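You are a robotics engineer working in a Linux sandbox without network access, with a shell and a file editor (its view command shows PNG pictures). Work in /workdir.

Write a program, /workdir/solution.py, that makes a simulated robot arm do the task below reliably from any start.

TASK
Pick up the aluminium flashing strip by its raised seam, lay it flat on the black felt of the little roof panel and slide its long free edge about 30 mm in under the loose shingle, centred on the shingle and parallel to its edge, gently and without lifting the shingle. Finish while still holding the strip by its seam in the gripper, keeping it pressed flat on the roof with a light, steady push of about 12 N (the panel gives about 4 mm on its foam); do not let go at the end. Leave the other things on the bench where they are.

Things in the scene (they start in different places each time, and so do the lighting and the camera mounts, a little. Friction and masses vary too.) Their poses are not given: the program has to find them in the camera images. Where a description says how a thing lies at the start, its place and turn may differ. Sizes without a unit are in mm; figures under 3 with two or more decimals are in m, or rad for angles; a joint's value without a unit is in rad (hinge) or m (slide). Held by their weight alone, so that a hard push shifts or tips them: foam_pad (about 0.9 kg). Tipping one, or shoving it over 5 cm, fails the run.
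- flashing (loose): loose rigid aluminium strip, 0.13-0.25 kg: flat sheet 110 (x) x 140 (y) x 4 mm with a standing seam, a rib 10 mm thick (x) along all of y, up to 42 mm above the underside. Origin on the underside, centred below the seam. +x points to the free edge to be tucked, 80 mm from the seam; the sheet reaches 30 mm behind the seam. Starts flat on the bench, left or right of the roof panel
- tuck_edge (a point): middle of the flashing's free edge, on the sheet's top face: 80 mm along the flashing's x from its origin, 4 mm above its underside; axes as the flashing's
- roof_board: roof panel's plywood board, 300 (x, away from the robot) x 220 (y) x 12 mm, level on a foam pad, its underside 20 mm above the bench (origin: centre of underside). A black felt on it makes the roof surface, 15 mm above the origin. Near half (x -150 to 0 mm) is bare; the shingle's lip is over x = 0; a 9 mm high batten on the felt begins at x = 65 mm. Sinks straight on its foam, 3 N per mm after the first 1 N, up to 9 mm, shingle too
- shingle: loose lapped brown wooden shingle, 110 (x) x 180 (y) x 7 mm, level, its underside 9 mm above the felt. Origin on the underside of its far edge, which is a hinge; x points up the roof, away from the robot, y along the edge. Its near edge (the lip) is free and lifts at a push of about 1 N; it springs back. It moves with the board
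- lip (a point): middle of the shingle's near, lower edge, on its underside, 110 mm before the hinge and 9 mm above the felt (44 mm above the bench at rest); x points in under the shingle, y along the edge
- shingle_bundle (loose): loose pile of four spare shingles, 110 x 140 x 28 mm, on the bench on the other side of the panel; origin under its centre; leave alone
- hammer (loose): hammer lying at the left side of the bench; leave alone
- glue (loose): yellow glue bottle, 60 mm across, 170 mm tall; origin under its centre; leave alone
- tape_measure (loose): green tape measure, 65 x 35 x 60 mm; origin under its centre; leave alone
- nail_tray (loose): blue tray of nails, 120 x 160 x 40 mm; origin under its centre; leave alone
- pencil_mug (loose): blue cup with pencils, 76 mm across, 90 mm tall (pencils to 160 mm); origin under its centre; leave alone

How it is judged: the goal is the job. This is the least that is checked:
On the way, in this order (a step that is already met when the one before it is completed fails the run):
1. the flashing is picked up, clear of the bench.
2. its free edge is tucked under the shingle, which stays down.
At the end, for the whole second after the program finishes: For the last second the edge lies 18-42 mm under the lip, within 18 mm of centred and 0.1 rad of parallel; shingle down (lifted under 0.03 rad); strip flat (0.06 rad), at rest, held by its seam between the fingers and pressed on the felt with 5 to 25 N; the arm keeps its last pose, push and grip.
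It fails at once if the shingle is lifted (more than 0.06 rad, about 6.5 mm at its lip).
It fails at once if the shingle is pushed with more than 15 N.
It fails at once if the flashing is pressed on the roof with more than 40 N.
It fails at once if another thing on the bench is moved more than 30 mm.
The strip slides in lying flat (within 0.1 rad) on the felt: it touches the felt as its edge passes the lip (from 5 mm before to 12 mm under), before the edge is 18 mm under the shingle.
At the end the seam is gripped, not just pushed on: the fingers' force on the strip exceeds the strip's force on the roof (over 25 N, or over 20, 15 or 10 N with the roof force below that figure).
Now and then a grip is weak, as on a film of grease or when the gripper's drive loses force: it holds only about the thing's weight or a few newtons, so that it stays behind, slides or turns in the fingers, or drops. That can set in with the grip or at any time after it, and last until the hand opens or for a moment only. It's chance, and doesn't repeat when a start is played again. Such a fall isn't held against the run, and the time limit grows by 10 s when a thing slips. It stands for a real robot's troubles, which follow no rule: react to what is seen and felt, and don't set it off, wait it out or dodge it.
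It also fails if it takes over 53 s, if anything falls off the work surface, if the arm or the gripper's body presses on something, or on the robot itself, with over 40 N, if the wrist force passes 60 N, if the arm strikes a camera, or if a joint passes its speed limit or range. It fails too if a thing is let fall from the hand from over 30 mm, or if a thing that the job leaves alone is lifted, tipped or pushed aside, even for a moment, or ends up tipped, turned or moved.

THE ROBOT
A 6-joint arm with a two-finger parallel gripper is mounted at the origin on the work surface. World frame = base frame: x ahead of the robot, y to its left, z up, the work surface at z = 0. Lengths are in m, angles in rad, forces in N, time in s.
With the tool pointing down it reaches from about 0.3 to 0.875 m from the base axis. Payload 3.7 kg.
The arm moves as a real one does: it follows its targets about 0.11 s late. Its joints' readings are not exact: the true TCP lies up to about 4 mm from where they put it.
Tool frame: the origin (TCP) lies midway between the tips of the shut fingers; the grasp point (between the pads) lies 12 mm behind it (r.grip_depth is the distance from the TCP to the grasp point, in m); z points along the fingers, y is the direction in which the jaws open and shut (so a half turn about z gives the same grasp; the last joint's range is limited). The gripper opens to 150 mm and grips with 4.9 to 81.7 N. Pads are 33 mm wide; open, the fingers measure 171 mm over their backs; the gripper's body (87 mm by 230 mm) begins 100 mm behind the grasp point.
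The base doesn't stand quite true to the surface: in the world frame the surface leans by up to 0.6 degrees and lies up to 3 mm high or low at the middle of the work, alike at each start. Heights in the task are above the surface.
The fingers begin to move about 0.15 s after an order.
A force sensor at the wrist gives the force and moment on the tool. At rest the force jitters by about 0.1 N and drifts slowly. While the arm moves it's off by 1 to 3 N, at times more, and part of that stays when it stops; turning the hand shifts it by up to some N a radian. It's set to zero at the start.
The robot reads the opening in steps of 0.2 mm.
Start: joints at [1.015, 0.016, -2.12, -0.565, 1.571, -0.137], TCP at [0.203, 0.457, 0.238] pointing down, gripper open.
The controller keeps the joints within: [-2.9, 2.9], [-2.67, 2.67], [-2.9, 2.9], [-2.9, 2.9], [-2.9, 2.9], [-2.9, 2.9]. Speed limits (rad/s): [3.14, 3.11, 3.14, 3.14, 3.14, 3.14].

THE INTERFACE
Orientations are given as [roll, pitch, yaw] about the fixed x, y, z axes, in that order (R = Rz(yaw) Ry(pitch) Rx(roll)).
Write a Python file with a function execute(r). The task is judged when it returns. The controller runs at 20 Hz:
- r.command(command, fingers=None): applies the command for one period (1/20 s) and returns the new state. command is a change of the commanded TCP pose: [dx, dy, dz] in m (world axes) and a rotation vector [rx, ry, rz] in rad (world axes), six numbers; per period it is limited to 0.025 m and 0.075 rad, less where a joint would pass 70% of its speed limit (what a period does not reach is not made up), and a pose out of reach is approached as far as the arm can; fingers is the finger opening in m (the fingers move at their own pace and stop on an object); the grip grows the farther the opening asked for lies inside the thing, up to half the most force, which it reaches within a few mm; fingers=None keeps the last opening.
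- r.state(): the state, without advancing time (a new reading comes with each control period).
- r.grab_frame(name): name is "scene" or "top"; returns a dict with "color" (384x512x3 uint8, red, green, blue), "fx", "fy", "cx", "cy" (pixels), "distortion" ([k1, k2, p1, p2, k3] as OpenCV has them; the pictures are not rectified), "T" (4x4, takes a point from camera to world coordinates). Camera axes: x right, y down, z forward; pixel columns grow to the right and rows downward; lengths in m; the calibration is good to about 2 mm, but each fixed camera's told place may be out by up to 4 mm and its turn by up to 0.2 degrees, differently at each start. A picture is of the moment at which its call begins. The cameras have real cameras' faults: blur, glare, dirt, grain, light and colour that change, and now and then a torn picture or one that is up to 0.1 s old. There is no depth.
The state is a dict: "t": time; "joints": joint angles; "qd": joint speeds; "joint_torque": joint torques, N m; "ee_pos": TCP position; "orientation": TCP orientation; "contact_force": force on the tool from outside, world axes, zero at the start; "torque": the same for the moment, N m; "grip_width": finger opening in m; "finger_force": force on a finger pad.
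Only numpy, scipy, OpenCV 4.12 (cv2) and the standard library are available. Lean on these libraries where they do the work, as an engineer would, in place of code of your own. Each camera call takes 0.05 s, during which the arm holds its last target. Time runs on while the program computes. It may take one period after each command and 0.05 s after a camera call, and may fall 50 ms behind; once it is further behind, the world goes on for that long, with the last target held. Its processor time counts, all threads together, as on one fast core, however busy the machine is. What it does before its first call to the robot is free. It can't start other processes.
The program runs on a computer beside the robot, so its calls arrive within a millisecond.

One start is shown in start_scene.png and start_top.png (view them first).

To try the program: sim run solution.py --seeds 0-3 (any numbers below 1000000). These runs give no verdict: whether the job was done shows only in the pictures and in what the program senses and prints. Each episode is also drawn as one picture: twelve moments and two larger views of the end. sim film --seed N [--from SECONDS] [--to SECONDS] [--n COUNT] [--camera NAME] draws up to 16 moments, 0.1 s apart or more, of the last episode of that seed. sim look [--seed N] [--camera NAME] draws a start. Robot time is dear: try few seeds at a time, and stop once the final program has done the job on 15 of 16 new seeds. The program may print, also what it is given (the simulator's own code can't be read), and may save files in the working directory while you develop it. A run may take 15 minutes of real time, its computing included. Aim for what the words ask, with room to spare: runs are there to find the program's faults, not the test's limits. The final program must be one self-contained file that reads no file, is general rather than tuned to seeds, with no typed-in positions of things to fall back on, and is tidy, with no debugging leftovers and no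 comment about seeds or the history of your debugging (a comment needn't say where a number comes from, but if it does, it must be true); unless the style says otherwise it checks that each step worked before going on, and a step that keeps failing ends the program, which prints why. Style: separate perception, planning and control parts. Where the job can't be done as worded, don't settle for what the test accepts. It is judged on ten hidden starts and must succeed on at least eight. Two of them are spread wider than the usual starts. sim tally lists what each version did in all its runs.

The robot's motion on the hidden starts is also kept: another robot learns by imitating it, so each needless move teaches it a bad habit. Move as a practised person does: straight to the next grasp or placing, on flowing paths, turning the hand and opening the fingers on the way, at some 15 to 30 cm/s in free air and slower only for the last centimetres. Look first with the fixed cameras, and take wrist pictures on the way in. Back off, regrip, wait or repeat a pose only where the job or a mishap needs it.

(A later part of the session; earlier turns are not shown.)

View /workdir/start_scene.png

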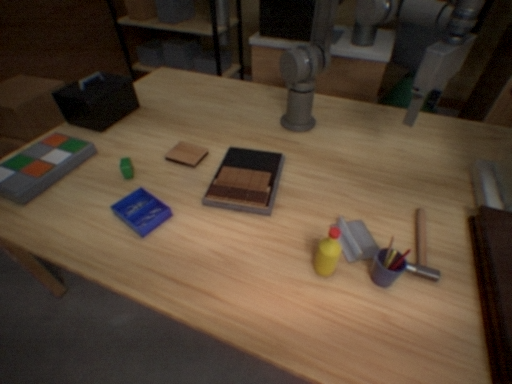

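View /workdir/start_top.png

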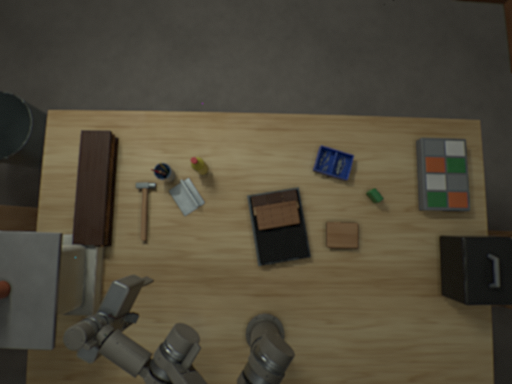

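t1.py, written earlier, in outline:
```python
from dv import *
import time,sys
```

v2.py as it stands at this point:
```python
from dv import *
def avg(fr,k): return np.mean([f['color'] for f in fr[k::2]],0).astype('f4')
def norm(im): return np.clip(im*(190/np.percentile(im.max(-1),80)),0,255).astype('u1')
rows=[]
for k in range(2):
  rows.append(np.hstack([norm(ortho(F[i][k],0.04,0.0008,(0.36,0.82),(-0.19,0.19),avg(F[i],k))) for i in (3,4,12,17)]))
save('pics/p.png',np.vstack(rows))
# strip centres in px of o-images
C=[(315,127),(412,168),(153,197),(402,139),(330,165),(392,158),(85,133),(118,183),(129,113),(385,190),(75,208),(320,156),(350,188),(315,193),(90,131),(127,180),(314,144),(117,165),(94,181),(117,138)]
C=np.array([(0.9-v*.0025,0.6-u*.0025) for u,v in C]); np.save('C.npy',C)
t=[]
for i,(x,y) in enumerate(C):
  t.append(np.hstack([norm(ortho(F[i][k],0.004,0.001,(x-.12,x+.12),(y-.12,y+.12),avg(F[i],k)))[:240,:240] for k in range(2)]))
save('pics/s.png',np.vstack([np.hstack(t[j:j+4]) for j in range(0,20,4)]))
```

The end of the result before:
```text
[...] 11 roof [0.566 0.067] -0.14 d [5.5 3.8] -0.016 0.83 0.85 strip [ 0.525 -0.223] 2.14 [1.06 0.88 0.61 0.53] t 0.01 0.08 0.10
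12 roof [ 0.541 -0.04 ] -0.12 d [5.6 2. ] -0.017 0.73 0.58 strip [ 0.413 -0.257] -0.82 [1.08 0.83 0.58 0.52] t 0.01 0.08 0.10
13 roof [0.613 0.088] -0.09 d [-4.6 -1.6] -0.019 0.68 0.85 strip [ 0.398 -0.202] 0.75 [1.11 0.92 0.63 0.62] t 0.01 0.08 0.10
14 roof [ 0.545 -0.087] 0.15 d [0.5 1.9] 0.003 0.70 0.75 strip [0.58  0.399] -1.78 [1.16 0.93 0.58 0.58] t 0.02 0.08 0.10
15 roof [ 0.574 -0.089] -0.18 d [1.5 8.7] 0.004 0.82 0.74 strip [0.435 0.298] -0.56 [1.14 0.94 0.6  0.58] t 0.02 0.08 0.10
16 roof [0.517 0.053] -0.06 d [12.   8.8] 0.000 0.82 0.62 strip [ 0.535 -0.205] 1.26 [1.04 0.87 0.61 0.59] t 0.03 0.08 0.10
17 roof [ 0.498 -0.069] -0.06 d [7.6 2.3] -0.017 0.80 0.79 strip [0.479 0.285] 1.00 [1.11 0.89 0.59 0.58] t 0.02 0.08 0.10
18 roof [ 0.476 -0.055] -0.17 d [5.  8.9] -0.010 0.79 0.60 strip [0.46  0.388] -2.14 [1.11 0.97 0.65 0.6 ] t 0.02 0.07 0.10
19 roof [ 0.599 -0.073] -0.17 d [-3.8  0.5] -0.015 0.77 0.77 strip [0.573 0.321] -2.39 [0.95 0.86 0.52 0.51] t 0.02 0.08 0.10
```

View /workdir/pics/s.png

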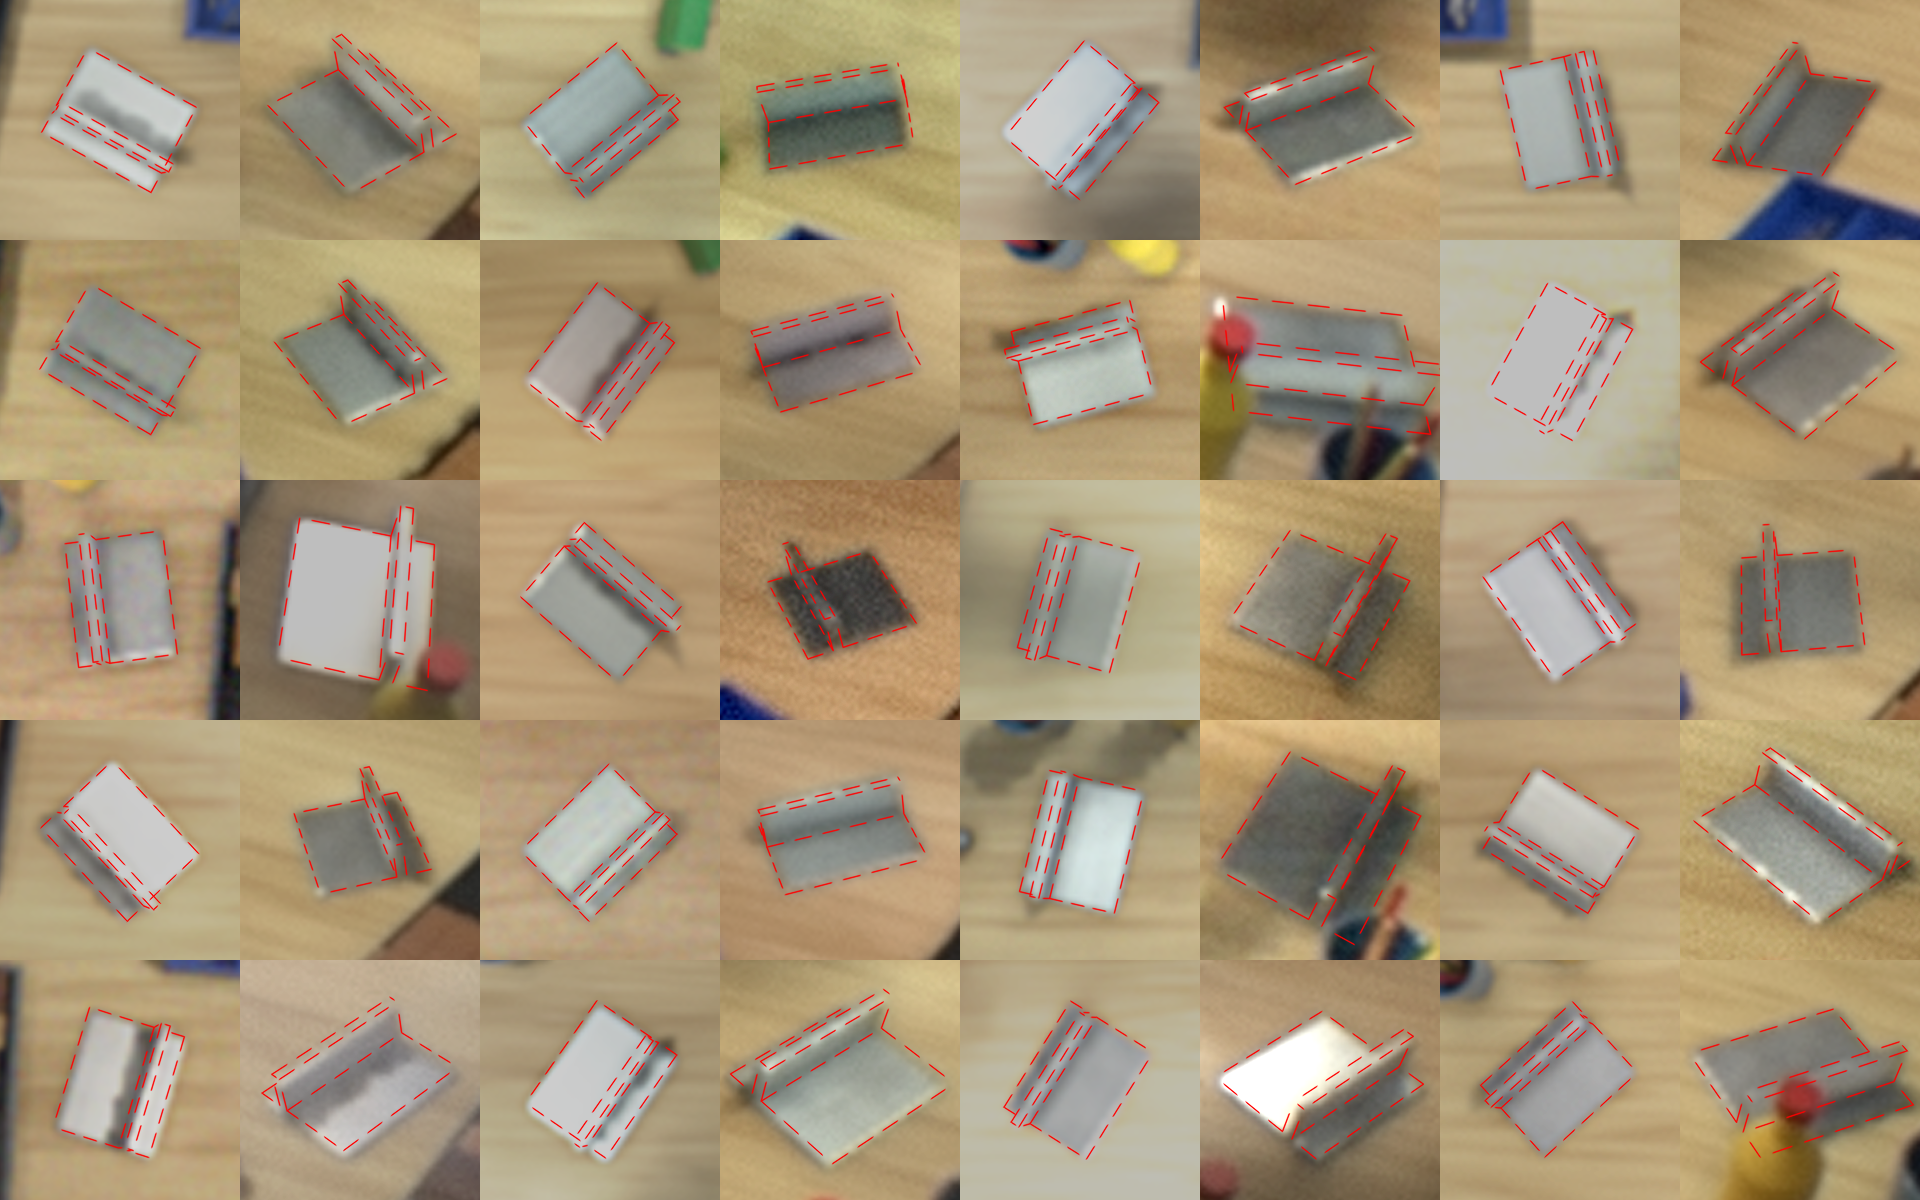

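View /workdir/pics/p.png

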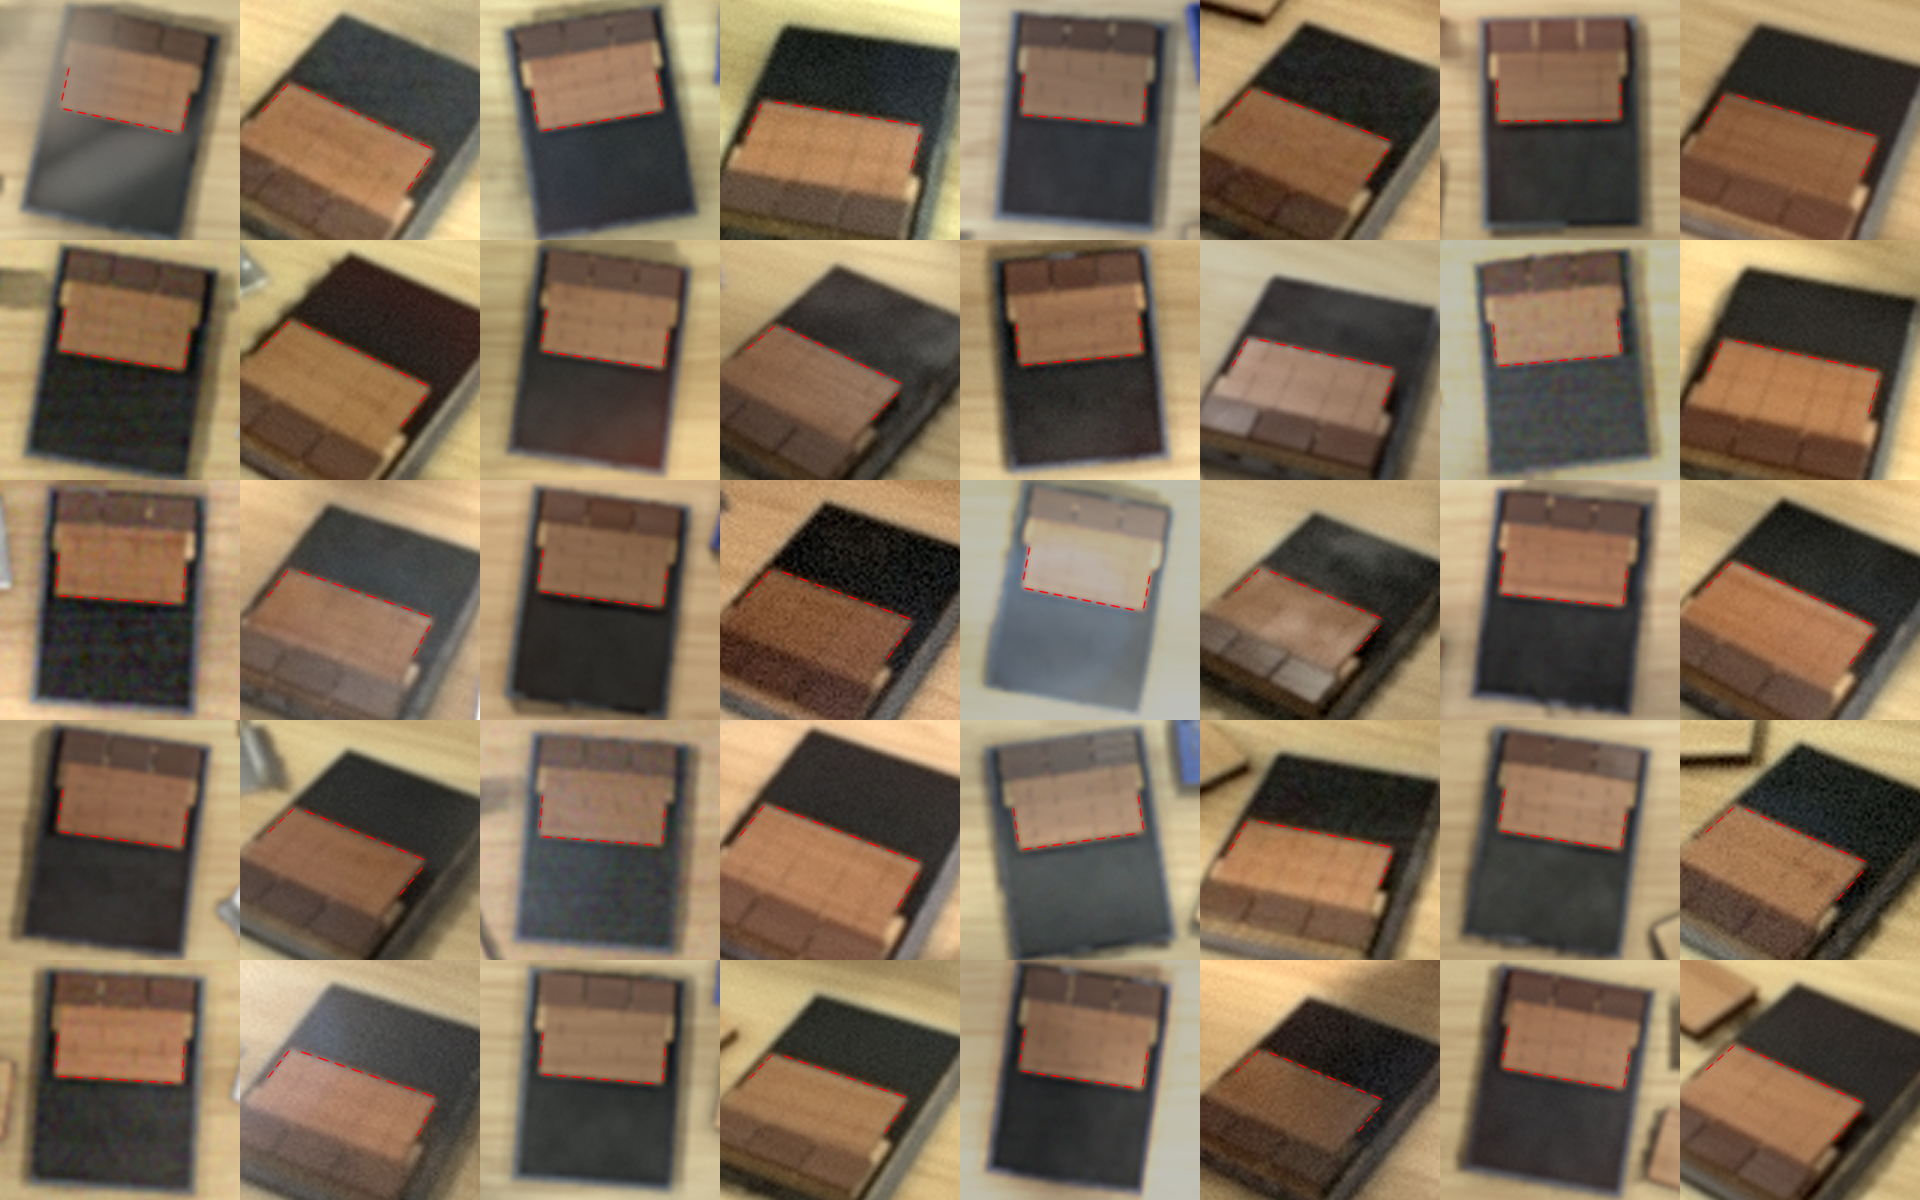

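```bash
cd /workdir; cat > p_obs.py <<'E'


# ---- tall things that the hand must keep clear of ----

def find_tall_things(views, roof, strip):
    """Where the glue bottle and the pencil cup stand: two (x, y, score)."""
    def strongest(images, levels):
        plan = sum(plan_view(v, image, height, width) for v, image in zip(views, images)
                   for height, width in levels)
        return plan / (len(views) * len(levels))

    known = [v.silhouette(roof.apply(PANEL_CORNERS)) | v.silhouette(strip.apply(STRIP_CORNERS)) for v in views]
    yellow = [np.clip(-v.grey / 0.5, 0, 1) * np.clip(v.green / 0.03 + 0.5, 0, 1) * ~k for v, k in zip(views, known)]
    red = [np.clip(-v.green / 0.12, 0, 1) for v in views]
    glue = peaks(strongest(yellow, [(0.04, 0.05), (0.09, 0.05)]) + strongest(red, [(0.162, 0.025)]), 1, 0.1)[0]

    blue = [np.clip(v.grey - 0.6, 0, 1) * (v.green < 0.09) * ~k for v, k in zip(views, known)]
    x, y, _ = peaks(strongest(blue, [(0.03, 0.12)]), 1, 0.1)[0]
    tray = lattice([x - 0.1, x + 0.1], [y - 0.11, y + 0.11], [0.0, 0.04])
    cup = [(b + np.clip(-v.light - 0.2, 0, 0.5) * (v.green < 0.09) * ~k) * ~v.silhouette(tray) for v, b, k in zip(views, blue, known)]
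    return glue, peaks(strongest(cup, [(0.03, 0.07), (0.085, 0.075)]), 2, 0.1)
E
cat > t2.py <<'E'
from t1 import *
exec(open('p_obs.py').read())
T=[]
def ring(x,y,z,r): a=np.linspace(0,6.283,25);return np.c_[x+r*np.cos(a),y+r*np.sin(a),a*0+z]
for i,fr in enumerate(F):
    views=[View(fr[k::2][:3]) for k in range(2)]
    roofs=find_roof(views);m=(roofs[0][0].p+roofs[1][0].p)/2
    for v,r_ in zip(views,roofs): v.eye=v.eye+m-r_[0].p
    roof=Pose(m,roofs[0][0].R)
    s,sc=find_strip(views,roof);t0=time.process_time()
    g,(c,c2)=find_tall_things(views,roof,s)
    print(i,np.round(g,2),np.round(c,2),np.round(c2,2),'rel',s.inverse().apply([[*g[:2],0],[*c[:2],0]])[:,:2].round(3).tolist(),'%.2f'%(time.process_time()-t0),np.sort([f[1] for f in find_strip.fits])[::-1].round(2)[:2])
    ims=[]
    for k,v in enumerate(views):
        half,S=(30,4) if k==0 else (48,2.5)
        uv=v.pixels(np.array([[(g[0]+c[0])/2,(g[1]+c[1])/2,.1]]))[0]
        M=np.float32([[S,0,-S*(uv[0]-half)],[0,S,-S*(uv[1]-half)]])
        im=cv2.warpAffine(fr[k]['color'],M,(240,240),flags=cv2.INTER_CUBIC);im=np.clip(im*(190/np.percentile(im.max(-1),80)),0,255).astype('u1')
        for P in (ring(*g[:2],0,.03),ring(*g[:2],.11,.03),ring(*g[:2],.17,.015),ring(*c[:2],0,.038),ring(*c[:2],.09,.038),ring(*c[:2],.16,.038)):
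            cv2.polylines(im,[(v.pixels(P)*S+M[:,2]).astype('i4')],False,(0,255,255))
        ims.append(im)
    T.append(np.hstack(ims))
save('pics/s.png',np.vstack([np.hstack(T[j:j+4]) for j in range(0,len(T)-3,4)]))
E
OMP_NUM_THREADS=1 OPENBLAS_NUM_THREADS=1 python3 t2.py
```

View /workdir/pics/s.png

```text
0 [0.69 0.34 1.73] [0.73 0.44 0.59] [0.19 0.63 0.25] rel [[-0.128, 0.507], [-0.148, 0.616]] 0.03 [1.1  0.92]
1 [0.74 0.3  1.78] [0.69 0.41 0.63] [0.19 0.63 0.32] rel [[0.679, 0.405], [0.713, 0.519]] 0.03 [1.08 0.94]
2 [0.77 0.34 1.75] [0.64 0.44 0.56] [0.24 0.6  0.29] rel [[0.355, -0.186], [0.346, -0.019]] 0.03 [1.15 0.92]
3 [0.74 0.29 1.4 ] [0.68 0.43 0.4 ] [0.19 0.63 0.24] rel [[0.655, -0.323], [0.809, -0.296]] 0.02 [1.05 0.84]
4 [0.71 0.26 1.62] [0.66 0.41 0.56] [0.71 0.24 0.21] rel [[-0.039, 0.526], [-0.158, 0.623]] 0.02 [1.03 0.88]
5 [0.72 0.31 1.79] [0.65 0.41 0.57] [0.19 0.05 0.35] rel [[0.687, 0.28], [0.718, 0.391]] 0.02 [0.93 0.78]
6 [0.71 0.32 1.79] [0.72 0.43 0.68] [ 0.71 -0.64  0.25] rel [[-0.083, 0.113], [-0.126, 0.006]] 0.02 [1.08 0.89]
7 [0.74 0.27 1.  ] [0.64 0.41 0.51] [0.19 0.64 0.29] rel [[0.125, -0.289], [0.199, -0.135]] 0.03 [0.95 0.76]
8 [0.77 0.34 1.58] [0.7  0.43 0.5 ] [ 0.19 -0.    0.29] rel [[-0.008, 0.161], [-0.114, 0.102]] 0.02 [1.24 1.01]
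9 [0.74 0.32 1.76] [0.66 0.39 0.67] [ 0.7  -0.64  0.19] rel [[0.232, -0.72], [0.331, -0.721]] 0.02 [1.03 0.86]
10 [0.74 0.26 1.7 ] [0.67 0.4  0.6 ] [0.19 0.08 0.23] rel [[0.081, 0.385], [-0.035, 0.277]] 0.02 [0.92 0.74]
11 [0.75 0.34 1.58] [0.65 0.41 0.59] [0.19 0.63 0.24] rel [[0.352, -0.484], [0.465, -0.437]] 0.02 [1.07 0.89]
12 [0.72 0.29 1.7 ] [0.62 0.41 0.65] [ 0.71 -0.64  0.31] rel [[-0.198, 0.589], [-0.358, 0.598]] 0.02 [1.08 0.83]
13 [0.68 0.31 1.4 ] [0.63 0.43 0.63] [0.19 0.63 0.31] rel [[0.558, 0.18], [0.604, 0.301]] 0.02 [1.11 0.93]
14 [0.74 0.27 1.7 ] [0.72 0.43 0.58] [ 0.71 -0.64  0.22] rel [[0.098, 0.179], [-0.055, 0.131]] 0.02 [1.15 0.94]
15 [0.74 0.29 1.69] [0.67 0.45 0.7 ] [ 0.71 -0.64  0.25] rel [[0.264, 0.153], [0.114, 0.247]] 0.02 [1.08 0.95]
16 [0.72 0.32 1.66] [0.7  0.41 0.6 ] [ 0.71 -0.64  0.22] rel [[0.55, -0.024], [0.634, 0.028]] 0.02 [1.17 0.95]
17 [0.76 0.31 1.71] [0.66 0.42 0.68] [0.2  0.62 0.29] rel [[0.161, -0.225], [0.202, -0.086]] 0.02 [1.16 0.92]
18 [0.72 0.3  1.55] [0.71 0.44 0.54] [0.19 0.02 0.29] rel [[-0.055, 0.266], [-0.17, 0.187]] 0.02 [1.11 0.95]
19 [0.72 0.3  1.38] [0.68 0.42 0.64] [ 0.71 -0.64  0.25] rel [[-0.089, 0.113], [-0.142, -0.002]] 0.02 [0.94 0.85]
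```

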